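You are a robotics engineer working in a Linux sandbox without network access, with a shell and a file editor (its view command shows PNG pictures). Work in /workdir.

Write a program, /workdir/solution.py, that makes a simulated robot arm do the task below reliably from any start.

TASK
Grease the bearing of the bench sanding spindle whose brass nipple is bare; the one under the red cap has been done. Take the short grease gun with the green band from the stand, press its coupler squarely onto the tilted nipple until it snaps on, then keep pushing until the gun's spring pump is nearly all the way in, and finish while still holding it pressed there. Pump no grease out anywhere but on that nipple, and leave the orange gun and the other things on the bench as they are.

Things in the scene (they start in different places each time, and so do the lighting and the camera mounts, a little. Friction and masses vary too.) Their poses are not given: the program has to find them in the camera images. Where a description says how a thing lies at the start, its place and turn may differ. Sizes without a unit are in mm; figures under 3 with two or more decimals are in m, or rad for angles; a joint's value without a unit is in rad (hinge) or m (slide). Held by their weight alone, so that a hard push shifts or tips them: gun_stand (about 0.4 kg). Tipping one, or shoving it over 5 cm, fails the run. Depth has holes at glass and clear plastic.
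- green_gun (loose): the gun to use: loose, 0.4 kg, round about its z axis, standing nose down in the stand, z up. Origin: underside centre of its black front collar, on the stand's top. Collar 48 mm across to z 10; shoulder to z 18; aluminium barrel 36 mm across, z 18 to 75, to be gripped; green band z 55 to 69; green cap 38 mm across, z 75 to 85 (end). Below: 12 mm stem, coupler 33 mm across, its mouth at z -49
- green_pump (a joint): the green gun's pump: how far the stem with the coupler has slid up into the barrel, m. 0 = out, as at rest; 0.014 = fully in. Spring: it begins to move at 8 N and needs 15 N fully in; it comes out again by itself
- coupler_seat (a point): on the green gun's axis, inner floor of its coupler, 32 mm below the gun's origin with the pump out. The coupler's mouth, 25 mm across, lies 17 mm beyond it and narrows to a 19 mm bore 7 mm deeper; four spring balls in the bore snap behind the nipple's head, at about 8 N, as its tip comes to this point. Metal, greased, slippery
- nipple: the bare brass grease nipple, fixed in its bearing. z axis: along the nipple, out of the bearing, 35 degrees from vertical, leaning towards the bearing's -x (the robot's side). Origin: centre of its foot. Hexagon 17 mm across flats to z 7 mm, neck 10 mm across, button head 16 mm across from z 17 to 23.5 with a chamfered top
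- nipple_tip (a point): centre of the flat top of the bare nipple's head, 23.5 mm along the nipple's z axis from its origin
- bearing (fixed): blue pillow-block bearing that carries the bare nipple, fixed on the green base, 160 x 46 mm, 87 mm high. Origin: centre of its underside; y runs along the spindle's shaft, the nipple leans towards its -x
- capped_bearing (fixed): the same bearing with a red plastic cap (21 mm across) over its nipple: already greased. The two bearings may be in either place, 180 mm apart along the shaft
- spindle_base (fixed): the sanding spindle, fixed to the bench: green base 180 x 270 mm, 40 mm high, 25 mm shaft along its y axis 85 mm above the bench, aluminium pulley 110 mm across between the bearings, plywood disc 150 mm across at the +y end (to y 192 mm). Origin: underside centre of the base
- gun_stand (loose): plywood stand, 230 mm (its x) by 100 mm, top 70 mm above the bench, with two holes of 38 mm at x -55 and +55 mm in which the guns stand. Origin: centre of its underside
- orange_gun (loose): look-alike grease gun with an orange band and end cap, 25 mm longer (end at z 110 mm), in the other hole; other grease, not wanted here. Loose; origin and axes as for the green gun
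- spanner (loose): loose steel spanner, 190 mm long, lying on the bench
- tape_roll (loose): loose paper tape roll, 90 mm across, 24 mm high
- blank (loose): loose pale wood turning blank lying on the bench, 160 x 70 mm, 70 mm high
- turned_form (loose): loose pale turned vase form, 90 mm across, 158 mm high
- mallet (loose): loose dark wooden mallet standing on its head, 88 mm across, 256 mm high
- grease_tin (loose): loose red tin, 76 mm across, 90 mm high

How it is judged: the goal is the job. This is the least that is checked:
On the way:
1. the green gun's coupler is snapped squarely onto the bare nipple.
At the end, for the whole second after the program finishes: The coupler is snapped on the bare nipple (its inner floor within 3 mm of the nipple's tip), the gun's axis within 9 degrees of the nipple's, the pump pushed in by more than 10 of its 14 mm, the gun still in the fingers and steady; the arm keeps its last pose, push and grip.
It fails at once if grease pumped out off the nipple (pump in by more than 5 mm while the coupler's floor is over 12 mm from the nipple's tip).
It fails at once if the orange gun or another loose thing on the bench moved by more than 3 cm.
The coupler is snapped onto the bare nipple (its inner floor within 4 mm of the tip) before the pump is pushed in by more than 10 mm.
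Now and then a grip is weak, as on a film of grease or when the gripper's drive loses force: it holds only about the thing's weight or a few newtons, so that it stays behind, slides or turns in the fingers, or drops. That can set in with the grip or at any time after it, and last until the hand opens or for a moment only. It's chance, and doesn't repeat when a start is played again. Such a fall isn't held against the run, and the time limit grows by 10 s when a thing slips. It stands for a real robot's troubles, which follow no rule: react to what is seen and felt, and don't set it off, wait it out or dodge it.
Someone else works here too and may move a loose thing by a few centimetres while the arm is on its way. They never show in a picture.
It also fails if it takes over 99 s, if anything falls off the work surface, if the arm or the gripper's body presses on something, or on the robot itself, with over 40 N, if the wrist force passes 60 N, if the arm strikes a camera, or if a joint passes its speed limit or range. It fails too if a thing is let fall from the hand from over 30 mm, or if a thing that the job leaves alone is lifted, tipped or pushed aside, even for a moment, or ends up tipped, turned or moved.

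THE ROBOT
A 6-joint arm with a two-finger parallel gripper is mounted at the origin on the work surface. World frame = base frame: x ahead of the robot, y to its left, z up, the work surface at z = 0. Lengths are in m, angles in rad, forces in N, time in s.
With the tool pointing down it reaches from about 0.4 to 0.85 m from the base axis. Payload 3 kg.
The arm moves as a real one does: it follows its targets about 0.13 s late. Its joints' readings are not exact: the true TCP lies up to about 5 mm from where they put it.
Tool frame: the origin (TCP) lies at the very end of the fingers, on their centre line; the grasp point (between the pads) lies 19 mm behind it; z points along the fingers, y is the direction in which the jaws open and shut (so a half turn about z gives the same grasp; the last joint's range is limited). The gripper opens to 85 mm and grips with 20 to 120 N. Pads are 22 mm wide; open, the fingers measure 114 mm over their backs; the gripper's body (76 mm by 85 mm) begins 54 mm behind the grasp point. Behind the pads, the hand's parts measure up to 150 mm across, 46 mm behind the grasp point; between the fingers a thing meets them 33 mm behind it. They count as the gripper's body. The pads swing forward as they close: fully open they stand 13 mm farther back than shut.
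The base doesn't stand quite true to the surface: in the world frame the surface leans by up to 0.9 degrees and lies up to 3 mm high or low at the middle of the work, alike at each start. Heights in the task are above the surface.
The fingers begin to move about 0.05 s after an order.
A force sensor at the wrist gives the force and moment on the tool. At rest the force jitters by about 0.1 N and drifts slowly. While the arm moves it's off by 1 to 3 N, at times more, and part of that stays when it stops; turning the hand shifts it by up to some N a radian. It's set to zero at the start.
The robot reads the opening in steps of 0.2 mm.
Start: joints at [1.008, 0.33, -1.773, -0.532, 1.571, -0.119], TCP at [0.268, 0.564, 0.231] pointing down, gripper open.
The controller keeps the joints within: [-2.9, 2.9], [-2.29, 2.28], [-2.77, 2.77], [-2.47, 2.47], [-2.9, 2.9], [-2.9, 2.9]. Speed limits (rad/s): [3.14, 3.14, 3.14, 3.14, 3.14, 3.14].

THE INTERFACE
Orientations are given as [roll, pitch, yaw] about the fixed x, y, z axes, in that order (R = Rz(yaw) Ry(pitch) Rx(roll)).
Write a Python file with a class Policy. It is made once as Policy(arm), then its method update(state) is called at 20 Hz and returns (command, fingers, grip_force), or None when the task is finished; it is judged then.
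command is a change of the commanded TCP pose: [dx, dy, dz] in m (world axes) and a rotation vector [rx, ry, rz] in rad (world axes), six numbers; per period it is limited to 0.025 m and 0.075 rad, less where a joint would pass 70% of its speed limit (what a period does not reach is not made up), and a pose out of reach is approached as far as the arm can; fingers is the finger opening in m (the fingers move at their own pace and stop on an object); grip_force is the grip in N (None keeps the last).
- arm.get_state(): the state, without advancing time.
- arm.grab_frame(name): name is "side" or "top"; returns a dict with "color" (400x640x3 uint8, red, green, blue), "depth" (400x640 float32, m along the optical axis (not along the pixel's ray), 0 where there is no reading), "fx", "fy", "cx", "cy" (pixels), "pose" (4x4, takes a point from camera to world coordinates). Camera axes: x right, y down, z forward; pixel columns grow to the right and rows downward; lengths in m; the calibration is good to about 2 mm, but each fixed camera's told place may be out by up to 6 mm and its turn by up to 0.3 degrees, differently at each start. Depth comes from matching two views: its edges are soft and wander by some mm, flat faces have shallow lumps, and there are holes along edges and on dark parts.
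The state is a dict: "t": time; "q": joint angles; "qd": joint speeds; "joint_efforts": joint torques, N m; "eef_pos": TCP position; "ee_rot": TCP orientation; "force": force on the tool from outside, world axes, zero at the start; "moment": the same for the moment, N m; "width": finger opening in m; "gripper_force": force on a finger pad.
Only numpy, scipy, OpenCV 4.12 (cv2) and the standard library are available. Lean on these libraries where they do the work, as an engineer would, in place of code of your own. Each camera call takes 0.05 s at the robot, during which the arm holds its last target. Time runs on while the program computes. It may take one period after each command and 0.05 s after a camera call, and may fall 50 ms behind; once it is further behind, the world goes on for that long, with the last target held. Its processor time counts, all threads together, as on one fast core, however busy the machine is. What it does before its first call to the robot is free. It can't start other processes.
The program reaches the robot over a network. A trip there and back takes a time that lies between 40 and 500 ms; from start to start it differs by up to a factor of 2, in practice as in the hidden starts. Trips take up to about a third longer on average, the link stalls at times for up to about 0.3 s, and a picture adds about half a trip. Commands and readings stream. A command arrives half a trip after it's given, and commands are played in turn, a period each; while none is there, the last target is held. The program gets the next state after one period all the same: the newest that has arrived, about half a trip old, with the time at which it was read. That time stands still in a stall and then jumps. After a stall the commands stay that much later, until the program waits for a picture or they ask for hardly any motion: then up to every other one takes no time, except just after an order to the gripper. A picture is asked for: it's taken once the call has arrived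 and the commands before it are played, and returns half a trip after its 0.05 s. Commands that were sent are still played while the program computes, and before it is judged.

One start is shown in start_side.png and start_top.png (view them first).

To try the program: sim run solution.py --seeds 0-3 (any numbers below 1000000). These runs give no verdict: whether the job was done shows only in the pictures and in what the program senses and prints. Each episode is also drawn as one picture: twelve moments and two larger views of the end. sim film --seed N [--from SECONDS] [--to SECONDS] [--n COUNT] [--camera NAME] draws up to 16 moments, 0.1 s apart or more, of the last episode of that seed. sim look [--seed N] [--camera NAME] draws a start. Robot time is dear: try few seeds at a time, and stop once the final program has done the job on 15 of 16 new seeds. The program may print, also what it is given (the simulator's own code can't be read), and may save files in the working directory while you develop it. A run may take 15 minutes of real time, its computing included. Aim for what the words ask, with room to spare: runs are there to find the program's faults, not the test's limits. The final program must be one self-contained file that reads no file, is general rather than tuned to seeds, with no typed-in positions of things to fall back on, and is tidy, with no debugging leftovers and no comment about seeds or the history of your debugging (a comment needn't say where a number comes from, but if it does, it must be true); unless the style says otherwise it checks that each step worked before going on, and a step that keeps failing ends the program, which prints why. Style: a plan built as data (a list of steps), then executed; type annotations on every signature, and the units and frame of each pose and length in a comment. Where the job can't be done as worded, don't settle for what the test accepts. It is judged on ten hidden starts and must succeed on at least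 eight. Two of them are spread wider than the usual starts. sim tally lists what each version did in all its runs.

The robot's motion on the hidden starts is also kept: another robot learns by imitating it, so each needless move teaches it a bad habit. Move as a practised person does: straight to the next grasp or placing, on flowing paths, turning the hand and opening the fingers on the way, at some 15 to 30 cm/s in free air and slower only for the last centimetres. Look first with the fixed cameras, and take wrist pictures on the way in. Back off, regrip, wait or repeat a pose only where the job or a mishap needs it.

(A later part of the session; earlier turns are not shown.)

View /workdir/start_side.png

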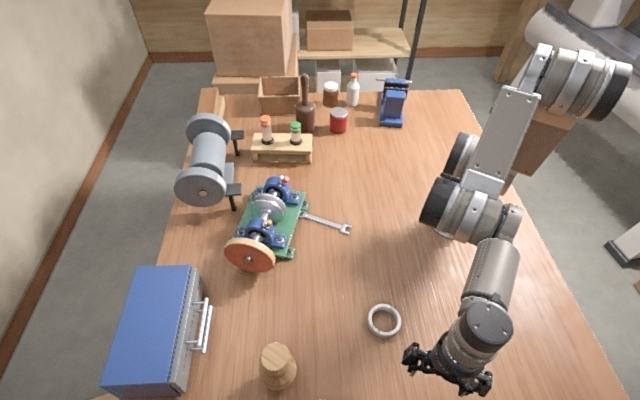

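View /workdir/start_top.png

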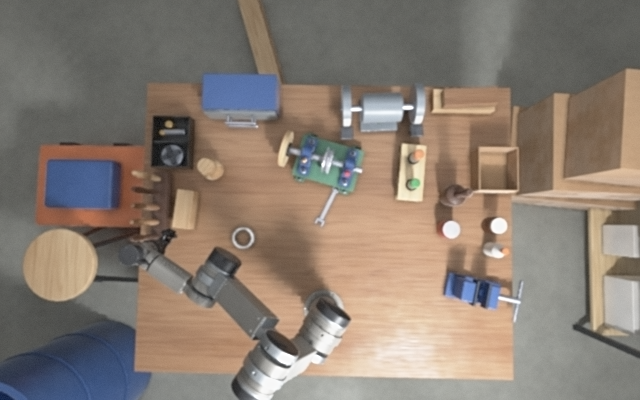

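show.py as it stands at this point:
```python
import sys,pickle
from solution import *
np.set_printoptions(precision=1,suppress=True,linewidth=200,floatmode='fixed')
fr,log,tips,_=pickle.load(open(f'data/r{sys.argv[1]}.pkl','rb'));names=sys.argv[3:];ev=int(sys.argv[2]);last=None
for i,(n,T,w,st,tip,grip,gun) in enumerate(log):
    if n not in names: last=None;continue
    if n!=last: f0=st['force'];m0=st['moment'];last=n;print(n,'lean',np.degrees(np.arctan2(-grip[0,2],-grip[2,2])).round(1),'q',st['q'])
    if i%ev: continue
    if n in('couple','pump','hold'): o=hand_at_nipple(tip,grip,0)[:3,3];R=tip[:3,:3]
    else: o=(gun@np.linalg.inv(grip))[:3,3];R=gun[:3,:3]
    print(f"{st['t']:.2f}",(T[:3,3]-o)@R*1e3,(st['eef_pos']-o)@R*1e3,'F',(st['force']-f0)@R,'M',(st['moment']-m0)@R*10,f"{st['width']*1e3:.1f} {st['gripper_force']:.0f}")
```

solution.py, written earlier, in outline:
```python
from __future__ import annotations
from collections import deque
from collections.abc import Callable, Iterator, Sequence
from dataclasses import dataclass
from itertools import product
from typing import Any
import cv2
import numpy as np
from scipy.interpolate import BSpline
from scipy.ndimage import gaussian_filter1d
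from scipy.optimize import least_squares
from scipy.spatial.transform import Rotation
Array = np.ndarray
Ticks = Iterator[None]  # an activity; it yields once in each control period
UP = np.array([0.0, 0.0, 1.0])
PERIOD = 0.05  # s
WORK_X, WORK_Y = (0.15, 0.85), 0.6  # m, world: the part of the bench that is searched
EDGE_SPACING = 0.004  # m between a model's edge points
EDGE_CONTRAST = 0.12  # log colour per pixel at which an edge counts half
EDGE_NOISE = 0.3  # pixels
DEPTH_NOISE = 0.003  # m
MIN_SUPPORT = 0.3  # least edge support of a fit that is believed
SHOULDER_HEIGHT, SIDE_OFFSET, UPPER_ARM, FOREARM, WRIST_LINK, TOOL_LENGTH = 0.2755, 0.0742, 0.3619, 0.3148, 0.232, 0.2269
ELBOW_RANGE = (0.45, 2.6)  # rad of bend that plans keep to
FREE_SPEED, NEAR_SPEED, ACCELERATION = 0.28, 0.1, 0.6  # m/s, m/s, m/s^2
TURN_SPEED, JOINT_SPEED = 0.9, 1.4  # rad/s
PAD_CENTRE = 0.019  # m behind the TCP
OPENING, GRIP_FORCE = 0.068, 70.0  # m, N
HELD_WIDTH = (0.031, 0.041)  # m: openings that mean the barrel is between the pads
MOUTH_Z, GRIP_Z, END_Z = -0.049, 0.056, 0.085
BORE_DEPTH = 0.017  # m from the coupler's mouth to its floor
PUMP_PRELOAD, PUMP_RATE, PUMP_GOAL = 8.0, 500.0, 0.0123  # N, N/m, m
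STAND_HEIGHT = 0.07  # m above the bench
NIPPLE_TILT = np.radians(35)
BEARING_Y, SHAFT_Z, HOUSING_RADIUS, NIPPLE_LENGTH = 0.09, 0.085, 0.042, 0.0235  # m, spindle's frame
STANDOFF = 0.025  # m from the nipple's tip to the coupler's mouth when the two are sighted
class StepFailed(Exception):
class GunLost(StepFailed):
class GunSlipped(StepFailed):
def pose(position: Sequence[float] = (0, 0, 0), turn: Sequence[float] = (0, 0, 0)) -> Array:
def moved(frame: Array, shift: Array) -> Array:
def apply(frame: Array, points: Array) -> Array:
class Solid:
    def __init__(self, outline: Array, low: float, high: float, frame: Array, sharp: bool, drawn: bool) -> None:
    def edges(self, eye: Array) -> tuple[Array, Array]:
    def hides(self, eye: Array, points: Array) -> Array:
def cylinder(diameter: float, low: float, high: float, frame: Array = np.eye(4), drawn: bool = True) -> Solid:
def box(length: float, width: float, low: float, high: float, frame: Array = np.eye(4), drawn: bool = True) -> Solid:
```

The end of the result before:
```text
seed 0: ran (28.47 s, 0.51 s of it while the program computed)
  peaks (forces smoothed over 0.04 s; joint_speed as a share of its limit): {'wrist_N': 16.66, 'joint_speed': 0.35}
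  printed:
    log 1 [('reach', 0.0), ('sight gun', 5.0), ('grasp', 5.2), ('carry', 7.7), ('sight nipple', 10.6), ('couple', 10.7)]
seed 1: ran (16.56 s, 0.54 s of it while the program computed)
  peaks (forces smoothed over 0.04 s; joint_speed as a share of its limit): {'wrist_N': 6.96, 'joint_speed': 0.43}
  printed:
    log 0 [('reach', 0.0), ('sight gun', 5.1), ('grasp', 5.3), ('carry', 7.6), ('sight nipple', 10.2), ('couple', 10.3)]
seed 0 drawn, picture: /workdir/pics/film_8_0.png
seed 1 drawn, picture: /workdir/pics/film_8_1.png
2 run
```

```bash
cd /workdir; (python3 show.py 1 3 couple; python3 show.py 0 2 couple;  python3 show.py 1 1 grasp carry | sed -n '1p;38,90p') | tr -s ' '
```

```text
couple lean 5.5 q [ 0.2 -0.2 -2.5 -1.2 1.3 0.6]
12.41 [ 2.6 -0.9 18.0] [ 3.6 -1.0 20.8] F [-1.3 0.7 -0.5] M [-0.3 1.3 0.1] 35.0 70
12.56 [ 0.1 -0.0 6.8] [ 3.6 -1.0 20.8] F [-1.1 0.7 -0.5] M [-0.3 1.2 0.1] 35.0 70
12.68 [0.0 0.0 3.3] [ 3.6 -1.0 20.8] F [-1.1 0.8 -0.7] M [-0.4 1.3 0.1] 35.0 70
12.83 [0.0 0.0 1.2] [ 3.6 -1.0 20.8] F [-1.0 0.7 -0.5] M [-0.3 1.3 0.0] 35.0 70
13.01 [ 0.0 -0.0 -0.9] [ 3.5 -0.6 19.2] F [-0.4 0.2 -0.1] M [-0.4 1.2 0.1] 35.0 70
13.17 [ 0.0 0.0 -1.0] [ 1.3 0.2 10.5] F [-1.1 0.8 -0.2] M [-0.3 1.8 0.1] 35.0 70
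13.29 [ 0.0 0.0 -1.0] [0.0 0.7 6.1] F [-1.2 0.8 -0.7] M [-0.3 1.8 0.0] 35.0 70
13.40 [ 0.0 0.0 -1.0] [-0.7 1.1 4.3] F [-1.1 0.7 -0.3] M [-0.3 1.8 0.1] 35.0 70
13.61 [-0.0 -0.0 -1.7] [-2.1 1.3 1.5] F [-1.3 1.0 -0.3] M [-0.1 2.1 0.0] 35.0 70
13.73 [ 0.0 0.0 -3.5] [-2.0 0.4 0.0] F [-0.9 0.9 -0.3] M [-0.3 1.8 0.0] 35.0 70
13.88 [ 0.0 0.0 -4.1] [-1.5 -0.4 -0.6] F [-1.1 0.6 -0.6] M [-0.2 1.8 -0.0] 35.0 70
14.05 [ 0.0 -0.0 -4.3] [-1.2 -0.8 -0.8] F [-2.4 -0.0 -0.4] M [-1.3 2.9 0.1] 35.0 70
14.20 [ 0.0 -0.0 -4.9] [ 0.0 -0.3 -1.4] F [-0.9 1.0 -0.2] M [-0.2 1.7 0.0] 35.0 70
14.37 [ 0.0 -0.0 -6.6] [ 0.4 -0.3 -3.1] F [-1.2 0.7 -0.2] M [-0.2 1.8 0.0] 35.0 70
14.52 [-0.0 -0.0 -7.1] [ 0.3 -0.0 -3.6] F [-1.2 0.8 -0.2] M [-0.3 1.8 0.0] 35.0 70
14.62 [-0.0 -0.0 -7.3] [ 0.2 0.1 -3.8] F [-1.1 0.5 -0.5] M [-0.3 1.8 0.0] 35.0 70
14.79 [ 0.0 0.0 -7.7] [ 0.3 0.2 -4.2] F [-1.0 0.6 -0.1] M [-0.2 1.8 0.0] 35.0 70
14.94 [-0.0 -0.0 -9.0] [ 0.3 0.1 -5.5] F [-1.6 -1.1 1.6] M [-4.5 3.4 0.2] 35.0 70
15.11 [ -0.0 -0.0 -10.1] [ 0.3 -0.1 -6.6] F [-2.0 -2.5 3.4] M [-10.1 5.0 0.5] 35.0 71
15.27 [ -0.0 -0.1 -10.4] [ 0.4 -0.1 -6.9] F [-1.9 -3.7 4.2] M [-12.8 5.4 0.7] 35.0 71
15.40 [ -0.0 -0.1 -11.8] [ 0.4 -0.1 -7.1] F [-2.0 -5.0 5.7] M [-16.4 5.4 0.9] 35.0 71
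15.54 [ -0.0 -0.2 -13.9] [ 0.4 -0.2 -8.1] F [-1.7 -4.9 4.1] M [-15.7 4.2 0.8] 35.0 71
15.71 [ -0.1 -0.3 -15.4] [ 0.6 -0.3 -9.3] F [-2.3 -5.3 8.7] M [-18.1 7.4 0.9] 35.0 71
15.85 [ -0.1 -0.4 -15.2] [ 0.7 -0.4 -9.7] F [-2.6 -5.0 8.9] M [-17.2 7.7 0.8] 35.0 71
15.99 [ -0.1 -0.5 -14.8] [ 0.7 -0.4 -10.3] F [-2.9 -5.2 9.4] M [-17.0 8.2 0.8] 35.0 71
16.10 [ -0.1 -0.6 -16.6] [ 0.5 -0.7 -11.8] F [-1.4 -6.3 0.1] M [-20.5 4.0 1.0] 35.0 72
16.20 [ -0.1 -0.7 -18.7] [ 0.5 -1.0 -13.4] F [-1.4 -4.7 -1.4] M [-14.3 2.7 0.8] 34.8 72
16.38 [ -0.1 -0.7 -20.8] [ 0.4 -1.0 -15.1] F [-1.1 -5.0 -1.6] M [-14.6 1.3 0.8] 34.8 72
16.57 [ -0.1 -0.8 -22.9] [ 0.4 -1.0 -15.2] F [-1.0 -4.5 -2.0] M [-14.2 1.1 0.8] 34.8 72
16.73 [ -0.1 -0.9 -23.5] [ 0.3 -1.0 -15.5] F [-0.7 -4.6 -1.0] M [-15.8 0.5 0.9] 35.0 72
16.88 [ -0.1 -0.9 -22.8] [ 0.6 -1.0 -16.9] F [-2.0 -6.1 9.0] M [-18.6 7.1 1.0] 35.0 73
17.03 [ -0.1 -1.0 -21.8] [ 0.7 -1.0 -18.9] F [-2.2 -6.2 10.4] M [-18.4 7.2 0.9] 35.0 73
17.22 [ -0.1 -1.1 -23.1] [ 0.7 -1.1 -21.4] F [-2.4 -6.0 11.1] M [-18.1 7.4 1.0] 35.0 73
17.37 [ -0.2 -1.2 -25.2] [ 0.8 -1.1 -22.5] F [-2.5 -5.9 11.8] M [-17.7 7.3 0.9] 35.0 73
17.52 [ -0.2 -1.3 -26.6] [ 0.8 -1.1 -22.7] F [-2.4 -5.9 12.0] M [-17.6 7.3 0.9] 35.0 73
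17.62 [ -0.2 -1.4 -26.5] [ 0.8 -1.1 -22.7] F [-2.3 -6.0 11.8] M [-17.6 7.4 1.0] 35.0 73
17.82 [ -0.2 -1.5 -26.4] [ 0.8 -1.1 -22.7] F [-2.4 -6.1 12.0] M [-17.6 7.4 1.0] 35.0 73
17.96 [ -0.2 -1.6 -26.2] [ 0.6 -1.2 -23.5] F [-1.0 -4.0 12.5] M [-13.0 4.0 0.7] 35.0 73
18.11 [ -0.2 -1.6 -26.3] [ 0.8 -1.2 -25.2] F [-2.0 -4.5 13.0] M [-14.1 6.5 0.8] 35.0 73
18.20 [ -0.2 -1.7 -26.5] [ 0.8 -1.2 -25.5] F [-2.0 -4.3 13.1] M [-13.5 6.4 0.7] 35.0 73
18.38 [ -0.3 -1.8 -26.5] [ 0.8 -1.3 -25.5] F [-2.2 -4.3 13.4] M [-13.8 7.1 0.7] 35.0 73
18.55 [ -0.3 -1.8 -26.4] [ 0.8 -1.2 -25.5] F [-2.1 -4.3 13.2] M [-13.7 7.1 0.7] 35.0 73
18.64 [ -0.3 -1.9 -26.2] [ 0.8 -1.3 -25.5] F [-2.1 -4.6 13.5] M [-13.8 7.1 0.8] 35.0 73
18.85 [ -0.3 -2.0 -26.4] [ 0.8 -1.3 -25.5] F [-2.0 -4.5 13.3] M [-13.8 7.1 0.7] 35.0 73
18.98 [ -0.3 -2.1 -26.5] [ 1.1 -1.2 -25.3] F [-3.7 -6.1 12.9] M [-18.1 11.3 0.9] 35.0 73
19.10 [ -0.4 -2.1 -26.7] [ 1.1 -1.2 -25.3] F [-3.7 -6.0 13.0] M [-18.1 11.4 1.0] 35.0 73
19.28 [ -0.4 -2.2 -26.6] [ 1.1 -1.2 -25.3] F [-3.9 -6.2 13.2] M [-18.1 11.4 0.9] 35.0 73
19.45 [ -0.4 -2.3 -26.4] [ 1.1 -1.2 -25.3] F [-3.8 -6.2 13.3] M [-18.1 11.4 0.9] 35.0 73
19.60 [ -0.5 -2.4 -26.4] [ 1.1 -1.2 -25.3] F [-3.6 -6.1 13.1] M [-18.1 11.4 0.9] 35.0 73
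19.70 [ -0.5 -2.5 -26.6] [ 1.2 -1.2 -25.3] F [-4.5 -5.4 12.7] M [-16.1 13.0 0.8] 35.0 73
19.91 [ -0.6 -2.6 -26.8] [ 1.3 -1.3 -25.6] F [-4.2 -4.7 13.2] M [-14.3 12.5 0.8] 35.0 73
20.06 [ -0.6 -2.7 -26.7] [ 1.2 -1.3 -25.5] F [-4.0 -4.7 13.2] M [-14.3 12.7 0.7] 35.0 73
20.22 [ -0.6 -2.7 -26.6] [ 1.3 -1.3 -25.6] F [-4.2 -4.5 13.4] M [-13.7 12.6 0.7] 35.0 73
20.30 [ -0.7 -2.8 -26.5] [ 1.3 -1.4 -25.6] F [-4.1 -4.3 13.4] M [-13.3 12.6 0.7] 35.0 73
20.50 [ -0.7 -2.9 -26.5] [ 1.5 -1.4 -25.6] F [-4.7 -4.5 13.0] M [-14.0 14.3 0.7] 35.0 73
20.64 [ -0.8 -3.0 -26.7] [ 1.5 -1.4 -25.6] F [-4.8 -4.9 13.1] M [-14.3 14.6 0.7] 35.0 73
20.80 [ -0.8 -3.0 -26.8] [ 1.5 -1.4 -25.6] F [-4.9 -4.7 13.0] M [-14.4 14.7 0.7] 35.0 73
20.93 [ -0.9 -3.1 -26.7] [ 1.5 -1.4 -25.6] F [-5.1 -4.6 13.1] M [-14.4 14.7 0.7] 35.0 73
21.11 [ -0.9 -3.2 -26.7] [ 1.5 -1.4 -25.6] F [-4.9 -4.9 13.2] M [-14.4 14.8 0.8] 35.0 73
21.24 [ -1.0 -3.3 -26.7] [ 1.5 -1.4 -25.6] F [-5.0 -4.9 13.2] M [-14.8 14.7 0.7] 35.0 73
21.41 [ -1.1 -3.4 -26.6] [ 1.9 -1.3 -25.3] F [-7.1 -6.7 13.4] M [-20.4 19.7 1.1] 35.0 73
21.55 [ -1.1 -3.5 -26.6] [ 1.9 -1.3 -25.2] F [-7.7 -7.2 13.2] M [-21.3 20.6 1.1] 35.0 73
21.68 [ -1.2 -3.6 -26.7] [ 2.0 -1.3 -25.2] F [-7.6 -7.4 12.8] M [-21.8 21.1 1.2] 35.0 73
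21.80 [ -1.3 -3.7 -26.8] [ 2.0 -1.3 -25.2] F [-7.6 -7.6 12.9] M [-22.1 21.3 1.2] 35.0 73
22.00 [ -1.4 -3.8 -26.8] [ 2.1 -1.2 -25.1] F [-8.1 -8.0 13.1] M [-23.2 22.4 1.3] 35.0 73
22.14 [ -1.5 -3.9 -26.7] [ 2.2 -1.2 -25.0] F [-8.3 -8.3 12.9] M [-24.2 23.5 1.3] 35.0 73
22.15 [ -1.6 -4.1 -26.6] [ 2.2 -1.2 -25.0] F [-8.8 -8.4 12.9] M [-24.2 23.5 1.4] 35.0 73
22.47 [ -1.7 -4.2 -26.7] [ 2.1 -1.4 -25.5] F [-8.0 -6.3 13.0] M [-18.9 21.7 1.0] 35.0 73
22.57 [ -1.8 -4.3 -26.6] [ 2.1 -1.4 -25.5] F [-7.9 -6.5 13.3] M [-19.6 21.6 1.2] 35.0 73
22.66 [ -1.9 -4.4 -26.6] [ 2.1 -1.4 -25.5] F [-8.0 -6.4 13.2] M [-19.0 22.0 1.1] 35.0 73
22.88 [ -2.0 -4.5 -26.7] [ 2.3 -1.4 -25.4] F [-9.1 -7.0 12.9] M [-20.9 24.9 1.2] 35.0 73
23.04 [ -2.1 -4.6 -26.8] [ 2.2 -1.5 -25.3] F [-7.7 -6.1 13.0] M [-18.7 21.5 1.0] 35.0 73
23.21 [ -2.2 -4.7 -26.9] [ 2.1 -1.5 -25.1] F [-7.5 -5.2 12.9] M [-16.2 20.7 0.9] 35.0 73
23.36 [ -2.3 -4.7 -26.8] [ 2.1 -1.6 -25.1] F [-7.3 -4.9 12.9] M [-15.3 20.8 0.9] 35.0 73
23.49 [ -2.4 -4.8 -26.7] [ 2.1 -1.6 -25.0] F [-7.4 -4.5 12.8] M [-15.0 21.2 0.9] 35.0 73
23.60 [ -2.5 -4.9 -26.7] [ 2.0 -1.7 -25.0] F [-7.0 -4.2 12.9] M [-14.1 19.7 0.8] 35.0 73
23.73 [ -2.6 -5.0 -26.7] [ 1.9 -1.7 -25.2] F [-6.3 -4.5 13.0] M [-13.9 18.0 0.7] 35.0 73
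23.87 [ -2.6 -5.0 -26.7] [ 1.9 -1.7 -25.2] F [-6.2 -4.0 13.1] M [-13.0 17.0 0.7] 35.0 73
24.06 [ -2.7 -5.1 -26.6] [ 1.8 -1.8 -25.1] F [-5.8 -3.7 12.9] M [-11.7 16.3 0.7] 35.0 73
24.06 [ -2.7 -5.2 -26.7] [ 1.8 -1.8 -25.1] F [-5.8 -3.7 12.9] M [-11.7 16.3 0.7] 35.0 73
24.39 [ -2.8 -5.2 -26.8] [ 1.7 -1.8 -25.0] F [-5.2 -3.9 12.8] M [-12.6 15.0 0.7] 35.0 73
24.50 [ -2.9 -5.3 -26.8] [ 1.7 -1.8 -24.9] F [-5.3 -3.9 12.8] M [-12.0 15.2 0.6] 35.0 73
24.71 [ -2.9 -5.3 -26.8] [ 1.6 -1.9 -24.8] F [-5.1 -3.0 12.7] M [-9.8 14.6 0.5] 35.0 73
24.86 [ -3.0 -5.4 -26.8] [ 1.7 -1.9 -24.7] F [-5.2 -2.6 12.6] M [-9.5 15.5 0.5] 35.0 73
24.93 [ -3.0 -5.4 -26.6] [ 1.7 -1.9 -24.7] F [-5.6 -2.6 12.8] M [-9.5 15.6 0.6] 35.0 73
25.14 [ -3.1 -5.5 -26.6] [ 1.5 -2.0 -24.9] F [-4.1 -2.7 12.9] M [-8.7 12.2 0.5] 35.0 73
25.31 [ -3.1 -5.5 -26.6] [ 1.5 -2.0 -24.9] F [-4.0 -2.8 13.0] M [-9.5 12.3 0.5] 35.0 73
25.41 [ -3.2 -5.6 -26.7] [ 1.5 -2.0 -24.9] F [-4.5 -2.7 12.9] M [-10.0 12.7 0.5] 35.0 73
25.60 [ -3.2 -5.6 -26.6] [ 1.5 -2.0 -24.9] F [-4.4 -3.2 12.9] M [-10.1 12.9 0.5] 35.0 73
25.76 [ -3.2 -5.6 -26.6] [ 1.5 -2.0 -24.9] F [-4.4 -2.9 12.8] M [-10.1 12.9 0.6] 35.0 73
25.78 [ -3.3 -5.7 -26.6] [ 1.5 -2.0 -24.9] F [-4.3 -2.8 12.8] M [-10.1 12.8 0.6] 35.0 73
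26.02 [ -3.3 -5.7 -26.5] [ 1.2 -2.2 -24.9] F [-2.3 -0.7 13.0] M [-4.1 7.5 0.2] 35.0 73
26.18 [ -3.3 -5.7 -26.4] [ 1.2 -2.2 -24.7] F [-3.1 -0.9 12.8] M [-4.7 9.7 0.3] 35.0 73
26.36 [ -3.3 -5.8 -26.3] [ 1.1 -2.2 -24.8] F [-2.3 -1.6 12.9] M [-6.2 7.5 0.3] 35.0 73
26.51 [ -3.4 -5.8 -26.4] [ 1.1 -2.2 -24.8] F [-1.9 -1.0 12.8] M [-4.7 6.7 0.3] 35.0 73
26.65 [ -3.4 -5.8 -26.4] [ 1.0 -2.2 -24.8] F [-1.6 -0.6 12.8] M [-3.6 5.9 0.2] 35.0 73
couple lean 0.4 q [-0.1 0.2 -2.4 -1.6 1.7 -0.2]
10.33 [ 3.6 2.7 23.4] [ 32.9 -56.6 67.0] F [0.0 0.0 0.0] M [0.0 0.0 0.0] 35.0 70
11.96 [ 2.2 1.6 18.6] [ 4.2 3.1 24.5] F [-0.4 0.3 -0.1] M [-1.0 1.0 0.4] 35.0 70
12.06 [0.4 0.3 9.8] [ 4.2 3.1 24.5] F [-0.2 0.4 -0.1] M [-1.0 1.0 0.4] 35.0 70
12.17 [0.0 0.0 4.7] [ 4.2 3.1 24.5] F [-0.5 0.2 -0.2] M [-1.0 1.0 0.4] 35.0 70
12.28 [-0.0 0.0 3.3] [ 4.2 3.1 24.5] F [-0.4 0.1 -0.2] M [-1.0 0.9 0.4] 35.0 70
12.38 [ 0.0 -0.0 1.9] [ 3.8 3.1 23.9] F [-0.2 0.1 0.0] M [-1.0 0.7 0.4] 35.0 70
12.47 [-0.0 -0.0 0.5] [ 1.5 3.2 21.1] F [-0.0 0.4 0.8] M [-1.0 0.3 0.4] 35.0 70
12.57 [ 0.0 -0.0 -0.9] [-1.3 2.9 15.2] F [-0.2 0.5 0.3] M [-0.8 1.2 0.4] 35.0 70
12.67 [ 0.0 -0.0 -1.0] [-1.2 1.9 9.6] F [ 0.0 0.2 -0.0] M [-1.1 0.9 0.5] 35.0 70
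12.78 [ 0.0 -0.0 -1.0] [-0.9 0.9 5.3] F [-0.4 0.3 -0.2] M [-1.1 0.9 0.4] 35.0 70
12.88 [ 0.0 -0.0 -1.0] [-0.4 0.5 3.7] F [-0.2 0.2 -0.2] M [-1.0 0.9 0.4] 35.0 70
12.97 [ 0.0 -0.0 -1.0] [-0.1 0.2 2.5] F [-0.2 0.2 -0.2] M [-1.0 0.9 0.4] 35.0 70
13.05 [ 0.0 0.0 -1.9] [0.1 0.1 1.6] F [-0.2 0.8 0.5] M [0.2 0.3 0.4] 35.0 70
13.16 [ 0.0 0.0 -3.2] [ 0.5 -0.2 0.3] F [0.9 2.6 1.9] M [ 5.3 -3.3 0.5] 35.0 70
13.29 [ 0.0 0.0 -3.8] [ 0.6 0.0 -0.3] F [1.5 2.4 1.6] M [ 4.2 -4.2 0.5] 35.0 70
13.38 [ 0.0 0.0 -4.0] [ 0.5 0.3 -0.5] F [1.5 2.8 1.9] M [ 5.2 -4.0 0.5] 35.0 70
13.49 [ 0.0 0.1 -4.1] [ 0.5 0.3 -0.6] F [1.4 2.6 2.3] M [ 5.6 -4.4 0.4] 35.0 70
13.59 [ 0.1 0.1 -4.8] [ 0.6 0.5 -1.3] F [1.9 3.4 3.0] M [ 8.3 -5.3 0.5] 35.0 70
13.69 [ 0.1 0.1 -5.6] [ 0.7 0.6 -2.1] F [2.7 4.5 3.9] M [11.1 -7.7 0.5] 35.0 70
13.79 [ 0.1 0.1 -5.2] [ 0.8 0.6 -2.8] F [3.0 5.6 6.6] M [13.9 -8.6 0.6] 35.0 70
13.88 [0.1 0.1 0.6] [ 0.9 0.7 -3.1] F [3.3 5.4 7.0] M [14.1 -9.3 0.6] 35.0 70
13.97 [0.0 0.0 9.1] [ 0.9 0.7 -3.3] F [3.4 5.4 7.1] M [14.2 -9.4 0.6] 35.0 70
14.06 [ 0.0 -0.0 12.0] [ 1.0 0.8 -3.5] F [3.2 6.0 7.0] M [15.0 -9.6 0.6] 35.0 70
14.18 [ 0.0 -0.0 12.0] [ 1.0 0.8 -4.1] F [4.0 6.0 3.8] M [ 14.8 -10.8 0.6] 35.0 70
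14.29 [ 0.0 -0.0 12.0] [ 0.9 0.9 -4.9] F [4.3 7.1 3.7] M [ 16.8 -11.1 0.6] 35.0 70
14.38 [ 0.0 -0.0 12.0] [ 1.0 1.0 -4.8] F [ 2.0 6.7 -0.1] M [16.7 -8.2 0.7] 35.0 70
14.47 [ 0.0 -0.0 12.0] [2.9 0.6 0.3] F [-0.2 0.5 -0.3] M [-1.9 0.4 0.4] 35.0 70
14.57 [ 0.0 -0.0 12.0] [1.9 1.8 6.8] F [-0.5 1.1 0.2] M [-0.8 1.1 0.3] 35.0 70
14.60 [ 0.0 -0.0 12.0] [1.8 2.0 8.1] F [-0.3 0.6 -0.0] M [-0.9 1.0 0.4] 35.0 70
14.69 [ 0.0 -0.0 12.0] [ 1.4 1.8 11.0] F [-0.5 0.2 -0.1] M [-0.9 1.0 0.4] 35.0 70
14.87 [ 0.0 -0.0 12.0] [ 0.7 0.6 12.2] F [-0.5 0.4 -0.1] M [-0.9 1.0 0.3] 35.0 70
grasp lean 7.5 q [-0.7 -0.2 -2.3 -0.4 1.6 0.1]
7.85 [3.9 1.0 6.6] [0.1 0.2 0.9] F [ 0.1 -0.3 -0.1] M [-0.4 -0.5 0.1] 35.0 69
7.90 [ 4.0 1.1 11.3] [0.1 0.2 0.9] F [-0.1 -0.2 -0.1] M [-0.4 -0.5 0.2] 35.0 69
7.91 [ 3.6 1.0 16.3] [0.1 0.2 0.9] F [ 0.1 -0.3 -0.1] M [-0.4 -0.5 0.2] 35.0 69
7.93 [ 3.1 0.8 21.3] [0.1 0.2 0.9] F [ 0.2 -0.1 -0.1] M [-0.4 -0.6 0.1] 35.0 69
7.98 [ 2.2 0.6 26.2] [0.1 0.2 0.9] F [ 0.2 -0.1 -0.2] M [-0.4 -0.6 0.2] 35.0 69
8.03 [ 1.3 0.4 31.2] [0.1 0.2 0.9] F [ 0.1 -0.4 -0.0] M [-0.4 -0.5 0.2] 35.0 69
8.17 [ 0.4 0.1 36.3] [0.1 0.2 0.9] F [ 0.0 -0.2 0.1] M [-0.4 -0.6 0.1] 35.0 69
8.21 [ 0.5 0.1 42.4] [0.1 0.2 0.9] F [ 0.1 -0.2 0.2] M [-0.4 -0.5 0.2] 35.0 69
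8.26 [ 0.5 0.2 50.0] [0.1 0.2 0.9] F [0.3 0.1 0.1] M [-0.4 -0.6 0.2] 35.0 69
8.31 [ 0.6 0.2 59.0] [0.1 0.2 0.9] F [ 0.2 -0.3 0.5] M [-0.4 -0.7 0.2] 35.0 69
8.33 [ 0.8 0.2 69.6] [0.1 0.2 0.8] F [-0.3 -0.4 7.2] M [-0.4 2.0 0.3] 35.0 69
8.38 [ 0.9 0.3 81.6] [-0.2 0.2 1.0] F [ 5.8 0.3 -12.3] M [ 2.4 -14.8 0.2] 35.0 70
8.43 [ 1.0 0.3 95.0] [-1.0 0.1 2.5] F [ 4.1 -0.2 -13.2] M [ 2.2 -11.7 0.1] 35.0 70
8.52 [ 1.2 0.4 108.8] [-0.9 0.1 8.2] F [ 4.0 0.4 -12.3] M [ 2.3 -12.3 0.1] 35.0 70
8.57 [ 0.8 1.5 121.4] [-1.0 0.1 12.0] F [ 4.9 0.6 -12.6] M [ 2.2 -12.3 0.1] 35.0 70
8.62 [ -0.6 5.0 132.5] [-1.5 0.1 16.3] F [ 5.1 -0.2 -12.5] M [ 2.2 -12.2 0.1] 35.0 70
8.66 [ -3.1 11.1 142.4] [-2.0 0.1 20.0] F [ 5.1 -0.2 -12.6] M [ 2.2 -12.0 0.1] 35.0 70
8.71 [ -6.9 19.9 151.3] [-2.6 0.0 24.6] F [ 4.8 -0.1 -11.7] M [ 2.2 -11.9 0.1] 35.0 70
8.76 [-11.6 30.8 158.4] [-3.1 0.0 29.6] F [ 4.6 1.3 -13.0] M [ 1.8 -12.9 0.2] 35.0 70
8.79 [-16.7 42.5 163.8] [-3.2 0.1 33.4] F [ 5.1 1.5 -11.7] M [ 3.4 -13.4 0.0] 35.0 70
8.84 [-22.1 54.7 167.7] [-3.1 0.0 39.0] F [ 4.6 0.2 -12.8] M [ 2.4 -13.6 0.1] 35.0 70
8.89 [-27.5 67.1 170.6] [-3.1 0.1 45.3] F [ 5.0 -0.2 -13.0] M [ 2.4 -13.4 0.1] 35.0 70
8.95 [-33.1 79.6 172.7] [-2.9 0.1 54.7] F [ 3.9 -1.0 -13.3] M [ 2.2 -12.2 0.1] 35.0 70
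9.00 [-38.6 92.3 174.1] [-2.5 0.2 64.7] F [ 4.8 -0.2 -12.3] M [ 2.2 -12.1 0.1] 35.0 70
9.05 [-44.2 104.9 175.0] [-2.0 0.2 76.2] F [ 4.5 -0.7 -12.3] M [ 2.2 -12.1 0.1] 35.0 70
9.11 [-49.9 117.6 175.6] [-1.3 0.3 90.8] F [ 4.1 -0.4 -11.6] M [ 2.2 -12.0 0.1] 35.0 70
9.16 [-56.0 130.0 176.2] [ -0.9 0.4 102.2] F [ 4.9 0.8 -9.8] M [ 2.3 -12.1 0.2] 35.0 70
9.20 [-62.5 142.3 176.6] [ -0.8 0.4 109.6] F [ 5.3 0.0 -12.3] M [ 2.2 -12.4 0.1] 35.0 70
9.20 [-69.2 154.4 177.0] [ -0.8 0.4 109.6] F [ 5.3 0.0 -12.3] M [ 2.2 -12.4 0.1] 35.0 70
9.25 [-76.4 166.3 177.2] [ -1.4 1.1 118.3] F [ 5.0 0.2 -12.1] M [ 2.7 -12.5 -0.0] 35.0 70
9.30 [-83.9 178.0 177.4] [ -2.9 4.4 127.5] F [ 5.3 -1.5 -12.4] M [ 0.7 -12.5 0.3] 35.0 70
9.40 [-91.8 189.4 177.5] [ -8.6 18.2 144.5] F [ 4.5 -1.3 -10.0] M [ 1.2 -12.0 0.2] 35.0 70
9.45 [-100.0 200.6 177.6] [-12.3 28.3 151.7] F [ 4.4 -0.1 -11.2] M [ 1.4 -11.2 0.1] 35.0 70
9.45 [-108.6 211.5 177.5] [-12.3 28.3 151.7] F [ 4.4 -0.1 -11.2] M [ 1.4 -11.2 0.1] 35.0 70
9.56 [-117.6 222.1 177.3] [-22.1 53.6 163.7] F [ 4.7 0.7 -11.3] M [ 1.9 -10.5 0.1] 35.0 70
9.61 [-126.9 232.4 177.1] [-27.2 65.9 166.6] F [ 5.9 1.4 -9.4] M [ 2.0 -10.6 0.0] 35.0 70
9.65 [-136.5 242.3 176.8] [-31.5 76.4 168.5] F [ 5.8 0.7 -10.6] M [ 2.0 -10.4 -0.0] 35.0 70
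9.70 [-146.5 252.0 176.3] [-36.9 89.2 170.0] F [ 4.4 1.0 -11.2] M [ 1.9 -10.0 -0.0] 35.0 70
9.75 [-156.7 261.3 175.8] [-42.6 102.2 171.0] F [ 4.9 0.3 -11.0] M [ 1.9 -9.9 -0.0] 35.0 70
9.80 [-167.3 270.2 175.2] [-48.5 115.4 171.7] F [ 4.3 0.9 -10.8] M [ 1.9 -9.7 -0.0] 35.0 70
9.85 [-178.2 278.9 174.5] [-54.8 128.3 172.3] F [ 4.3 1.1 -10.4] M [ 2.2 -9.1 -0.0] 35.0 70
9.90 [-189.1 287.3 173.5] [-61.1 140.4 172.8] F [ 3.4 0.7 -11.8] M [ 1.8 -9.0 -0.0] 35.0 70
9.97 [-200.0 295.8 172.1] [-70.2 156.5 174.2] F [ 2.9 0.4 -12.3] M [ 1.8 -8.6 -0.1] 35.0 70
10.02 [-210.7 304.4 170.0] [-77.3 168.4 175.8] F [ 3.1 1.5 -11.0] M [ 1.8 -8.1 -0.1] 35.0 70
10.07 [-221.3 312.9 167.1] [-84.8 180.1 176.7] F [ 3.9 1.9 -11.1] M [ 1.7 -8.1 -0.2] 35.0 70
10.11 [-231.3 321.3 163.2] [-91.4 189.6 177.0] F [ 5.0 1.3 -10.9] M [ 1.6 -7.6 -0.1] 35.0 70
10.16 [-240.0 328.9 158.2] [-99.7 200.8 177.1] F [ 3.1 1.7 -11.6] M [ 1.5 -7.3 -0.1] 35.0 70
10.21 [-246.9 335.3 152.4] [-108.3 211.6 177.0] F [ 3.1 1.2 -10.7] M [ 1.4 -7.2 -0.2] 35.0 70
10.21 [-251.8 340.3 145.9] [-108.3 211.6 177.0] F [ 3.1 1.2 -10.7] M [ 1.4 -7.2 -0.2] 35.0 70
10.23 [-254.8 343.8 139.3] [-112.7 217.0 176.9] F [ 2.5 1.1 -10.2] M [ 1.4 -7.0 -0.1] 35.0 70
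10.28 [-256.0 346.0 133.2] [-121.8 227.4 176.7] F [ 4.2 0.9 -10.5] M [ 1.3 -6.7 -0.2] 35.0 70
10.33 [-256.3 347.2 128.2] [-131.3 237.6 176.4] F [ 4.8 1.8 -11.0] M [ 1.2 -6.4 -0.1] 35.0 70
10.44 [-256.1 347.8 124.6] [-152.9 258.4 175.3] F [ 2.8 2.2 -10.0] M [ 0.9 -5.7 -0.2] 35.0 70
```

```bash
cd /workdir; cat > showq.py <<'E'
import sys,pickle
from solution import *
np.set_printoptions(precision=1,suppress=True,linewidth=200,floatmode='fixed')
fr,log,tips,_=pickle.load(open(f'data/r{sys.argv[1]}.pkl','rb'));names=sys.argv[3:];ev=int(sys.argv[2]);q0=None
def full(T):
    q=arm_joints(T)[0];M=(Rotation.from_euler('z',q[0])*Rotation.from_euler('y',q[1]-q[2]+q[3])).as_matrix().T@T[:3,:3]@np.array([[0,-1,0],[0,0,-1],[1,0,0.]]).T
    e=Rotation.from_matrix(M).as_euler('ZYX');return np.r_[q,np.arctan2(-M[0,1],M[1,1]),-np.arctan2(-M[2,0],M[2,2])]
for i,(n,T,w,st,tip,grip,gun) in enumerate(log):
    if n not in names or i%ev: continue
    q=full(T)
    if q0 is None:q0=q
    print(f"{st['t']:.2f}",(q-q0)*1e3,(q-st['q'])*1e3,st['joint_efforts'])
E
python3 showq.py 1 6 couple | tr -s ' '
```

View /workdir/pics/film_8_0.png

```text
12.41 [0.0 0.0 0.0 0.0 0.0 0.0] [ 1.5 24.9 -5.0 -36.3 -5.3 -0.4] [ 15.8 3.8 0.5 -14.6 -2.1 1.3]
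12.68 [ -0.6 111.7 -6.6 -140.3 -15.8 -7.7] [ 1.0 136.7 -11.5 -176.6 -21.1 -8.2] [ 15.8 3.8 0.8 -14.6 -2.1 1.3]
13.01 [ -4.6 132.7 -3.7 -159.8 -14.2 -11.7] [ -4.9 140.3 -6.0 -170.1 -14.5 -12.2] [ 15.7 17.7 -2.1 -18.8 -2.2 1.3]
13.29 [ -4.7 133.2 -3.6 -160.2 -14.1 -11.8] [ -8.0 35.7 3.1 -35.2 2.6 -12.3] [ 7.4 -0.1 -2.2 -14.3 -2.2 -1.7]
13.61 [ -5.4 136.7 -3.1 -163.4 -13.9 -12.4] [ -8.4 11.4 3.6 -10.4 3.0 -3.9] [-16.1 1.0 11.0 -14.7 -1.5 -1.3]
13.88 [ -7.7 148.5 -1.3 -174.2 -13.0 -14.7] [ -5.7 16.9 5.4 -15.3 4.0 -3.9] [-15.1 0.5 23.9 -14.6 -0.7 -1.3]
14.20 [ -8.5 152.7 -0.7 -178.0 -12.6 -15.5] [ -4.1 16.8 3.1 -14.9 4.3 -3.5] [-15.3 1.8 26.7 -14.6 0.3 -1.3]
14.52 [ -10.6 163.6 1.1 -187.8 -11.8 -17.5] [ -4.0 16.6 2.4 -14.9 3.4 -3.5] [-15.1 0.0 26.6 -14.6 1.0 -1.3]
14.79 [ -11.1 166.1 1.5 -190.0 -11.6 -18.0] [ -4.0 16.3 2.2 -14.5 2.6 -3.3] [-15.3 1.6 26.6 -14.8 1.0 -1.3]
15.11 [ -13.5 177.8 3.4 -200.5 -10.7 -20.2] [ -3.7 16.7 2.5 -14.8 3.3 -3.5] [-14.7 0.4 27.6 -14.5 1.5 -1.4]
15.40 [ -15.3 186.3 4.6 -208.5 -9.9 -22.0] [ -5.2 22.4 3.3 -20.0 4.1 -4.8] [-16.4 1.7 28.0 -14.5 1.8 -1.4]
15.71 [ -18.9 203.6 7.5 -224.1 -8.5 -25.6] [ -6.5 28.8 4.3 -25.4 5.6 -6.3] [-14.6 1.3 27.9 -13.9 2.1 -1.4]
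15.99 [ -18.6 200.9 6.5 -222.3 -8.6 -25.3] [ -5.1 20.8 2.6 -18.5 5.4 -4.8] [-15.0 2.8 27.8 -14.1 2.3 -1.4]
16.20 [ -22.7 219.9 9.8 -239.2 -7.0 -29.2] [ -6.0 26.6 4.0 -24.9 6.7 -6.1] [-13.2 -0.8 27.7 -15.6 2.6 -1.4]
16.57 [ -26.8 239.8 13.8 -256.4 -5.3 -33.2] [ -8.0 37.9 6.6 -34.3 7.0 -8.2] [-12.3 -8.7 25.8 -15.0 2.3 -1.4]
16.88 [ -27.0 239.2 13.3 -256.4 -5.2 -33.4] [ -6.3 27.2 4.8 -23.2 6.1 -6.2] [-14.5 1.7 27.3 -14.0 2.3 -1.4]
17.22 [ -27.6 240.8 13.2 -258.3 -5.0 -33.9] [-2.4 7.0 0.3 -5.7 4.3 -2.2] [-14.7 0.9 26.6 -13.3 2.2 -1.4]
17.52 [ -31.1 257.2 16.5 -272.5 -3.6 -37.3] [ -4.4 17.0 2.3 -14.0 5.0 -4.2] [-13.2 -16.5 24.0 -10.7 2.2 -1.3]
17.82 [ -31.1 256.1 15.7 -272.2 -3.6 -37.4] [ -4.5 15.9 1.5 -13.7 5.0 -4.2] [-16.1 -6.2 22.7 -10.7 2.2 -1.3]
18.11 [ -31.4 256.1 15.3 -272.7 -3.5 -37.6] [-1.8 3.4 -0.9 -2.1 3.2 -1.4] [-15.4 0.5 25.3 -12.5 1.9 -1.4]
18.38 [ -31.8 257.0 15.2 -273.8 -3.3 -38.0] [-1.7 2.6 -1.3 -1.3 2.9 -1.2] [-15.7 -2.1 23.8 -12.4 1.9 -1.4]
18.64 [ -31.7 255.8 14.5 -273.3 -3.3 -37.9] [-1.7 1.4 -1.9 -0.8 2.9 -1.2] [-16.7 -0.8 22.6 -13.0 1.9 -1.4]
18.98 [ -32.2 257.0 14.3 -274.8 -3.2 -38.4] [-2.2 2.6 -2.1 -1.3 3.1 -1.6] [-17.8 3.8 21.9 -13.2 1.9 -1.6]
19.28 [ -32.5 257.7 13.9 -276.0 -3.0 -38.7] [-2.5 3.2 -2.5 -2.5 3.3 -1.9] [-17.8 -1.4 20.1 -12.7 2.0 -1.6]
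19.60 [ -32.6 257.1 13.1 -276.3 -3.0 -38.8] [-2.6 2.7 -3.3 -2.7 3.3 -2.0] [-19.2 4.8 19.2 -14.7 2.0 -1.8]
19.91 [ -33.2 259.1 13.0 -278.5 -2.7 -39.3] [-1.9 3.2 -3.5 -2.7 2.1 -1.4] [-16.2 -0.6 17.4 -13.3 1.5 -1.5]
20.22 [ -33.1 258.3 12.2 -278.4 -2.8 -39.3] [-1.8 2.3 -4.2 -2.5 1.9 -1.4] [-16.4 -0.5 15.1 -14.2 1.5 -1.5]
20.50 [ -33.2 258.2 11.6 -279.0 -2.7 -39.4] [-1.4 1.3 -4.8 -1.0 1.7 -1.4] [-16.4 0.2 14.3 -13.4 1.5 -1.7]
20.80 [ -33.6 259.8 11.4 -280.9 -2.6 -39.8] [-1.8 2.6 -5.0 -2.6 1.9 -1.9] [-16.3 -3.1 12.3 -13.3 1.5 -1.7]
21.11 [ -33.7 259.7 10.8 -281.5 -2.5 -39.9] [-1.9 2.6 -5.6 -3.1 1.9 -1.9] [-16.6 -3.6 10.3 -13.9 1.5 -1.7]
21.41 [ -33.8 259.6 10.1 -282.2 -2.5 -40.0] [-2.0 2.5 -6.3 -2.2 2.0 -0.8] [-18.0 5.8 9.2 -14.4 1.6 -1.4]
21.68 [ -34.1 260.3 9.3 -283.8 -2.4 -40.2] [-2.2 3.2 -7.1 -3.4 2.0 -1.0] [-18.2 4.9 7.3 -14.6 1.5 -1.4]
22.00 [ -34.4 261.6 8.6 -285.9 -2.2 -40.6] [-2.6 4.6 -7.7 -5.0 2.2 -1.4] [-18.4 4.1 4.9 -14.8 1.6 -1.5]
22.15 [ -34.5 261.2 7.4 -286.7 -2.2 -40.6] [-2.6 4.1 -8.9 -5.4 2.2 -1.5] [-18.8 5.6 3.5 -15.0 1.6 -1.5]
22.57 [ -34.6 261.5 6.5 -287.9 -2.2 -40.7] [-2.0 1.8 -9.9 -3.8 1.8 -1.6] [-16.2 -0.9 1.0 -14.5 1.5 -1.7]
22.88 [ -34.8 262.3 5.7 -289.5 -2.1 -40.9] [ -2.0 2.5 -10.6 -4.4 1.9 -1.8] [-16.3 -2.8 -4.0 -15.0 1.5 -1.7]
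23.21 [ -35.1 263.7 5.1 -291.6 -2.0 -41.2] [-2.3 4.0 -9.9 -4.7 1.4 -1.7] [-16.6 -0.5 -2.6 -14.3 1.3 -1.5]
23.49 [ -35.0 263.5 4.3 -292.2 -2.0 -41.1] [ -2.2 3.6 -10.1 -4.0 1.4 -0.8] [-17.2 4.2 -2.6 -14.4 1.3 -1.3]
23.73 [ -35.1 263.9 3.6 -293.3 -2.0 -41.2] [ -2.3 2.5 -10.4 -3.1 1.4 -0.9] [-18.1 -0.2 -3.4 -13.9 1.4 -1.5]
24.06 [ -35.1 263.8 3.0 -293.9 -2.0 -41.2] [ -2.3 2.0 -10.5 -2.4 1.4 -0.9] [-18.0 -1.1 -3.9 -13.7 1.4 -1.5]
24.39 [ -35.3 264.8 2.6 -295.2 -1.9 -41.4] [ -2.4 2.9 -10.1 -2.5 1.2 -1.1] [-18.2 1.8 -4.0 -13.5 1.2 -1.5]
24.71 [ -35.4 265.4 2.2 -296.3 -1.8 -41.5] [-2.6 3.6 -9.9 -2.7 1.1 -1.2] [-18.3 2.6 -4.4 -13.4 1.3 -1.5]
24.93 [ -35.2 264.7 1.6 -296.2 -1.9 -41.3] [ -2.5 2.9 -10.2 -1.7 1.1 -1.1] [-18.8 6.6 -4.2 -13.5 1.3 -1.5]
25.31 [ -35.3 264.9 1.2 -296.8 -1.9 -41.4] [ -2.5 1.5 -10.4 -0.6 1.1 -1.0] [-19.3 0.5 -5.7 -13.1 1.3 -1.6]
25.60 [ -35.4 265.2 0.8 -297.4 -1.9 -41.5] [ -2.5 1.8 -10.8 -1.2 1.2 -1.2] [-18.7 -3.5 -7.8 -12.9 1.2 -1.6]
25.78 [ -35.4 265.3 0.4 -298.0 -1.8 -41.5] [ -2.6 1.9 -11.2 -1.7 1.2 -1.2] [-18.8 -2.7 -8.4 -13.2 1.3 -1.6]
26.18 [ -35.3 264.4 -0.0 -297.5 -1.9 -41.4] [ -2.4 1.0 -10.4 -0.1 1.1 -1.1] [-19.1 -0.9 -5.8 -12.6 1.3 -1.6]
26.51 [ -35.3 264.4 -0.2 -297.7 -1.9 -41.4] [ -2.5 1.0 -10.4 -0.2 0.7 -1.1] [-19.4 0.6 -6.4 -13.8 1.1 -1.6]
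```

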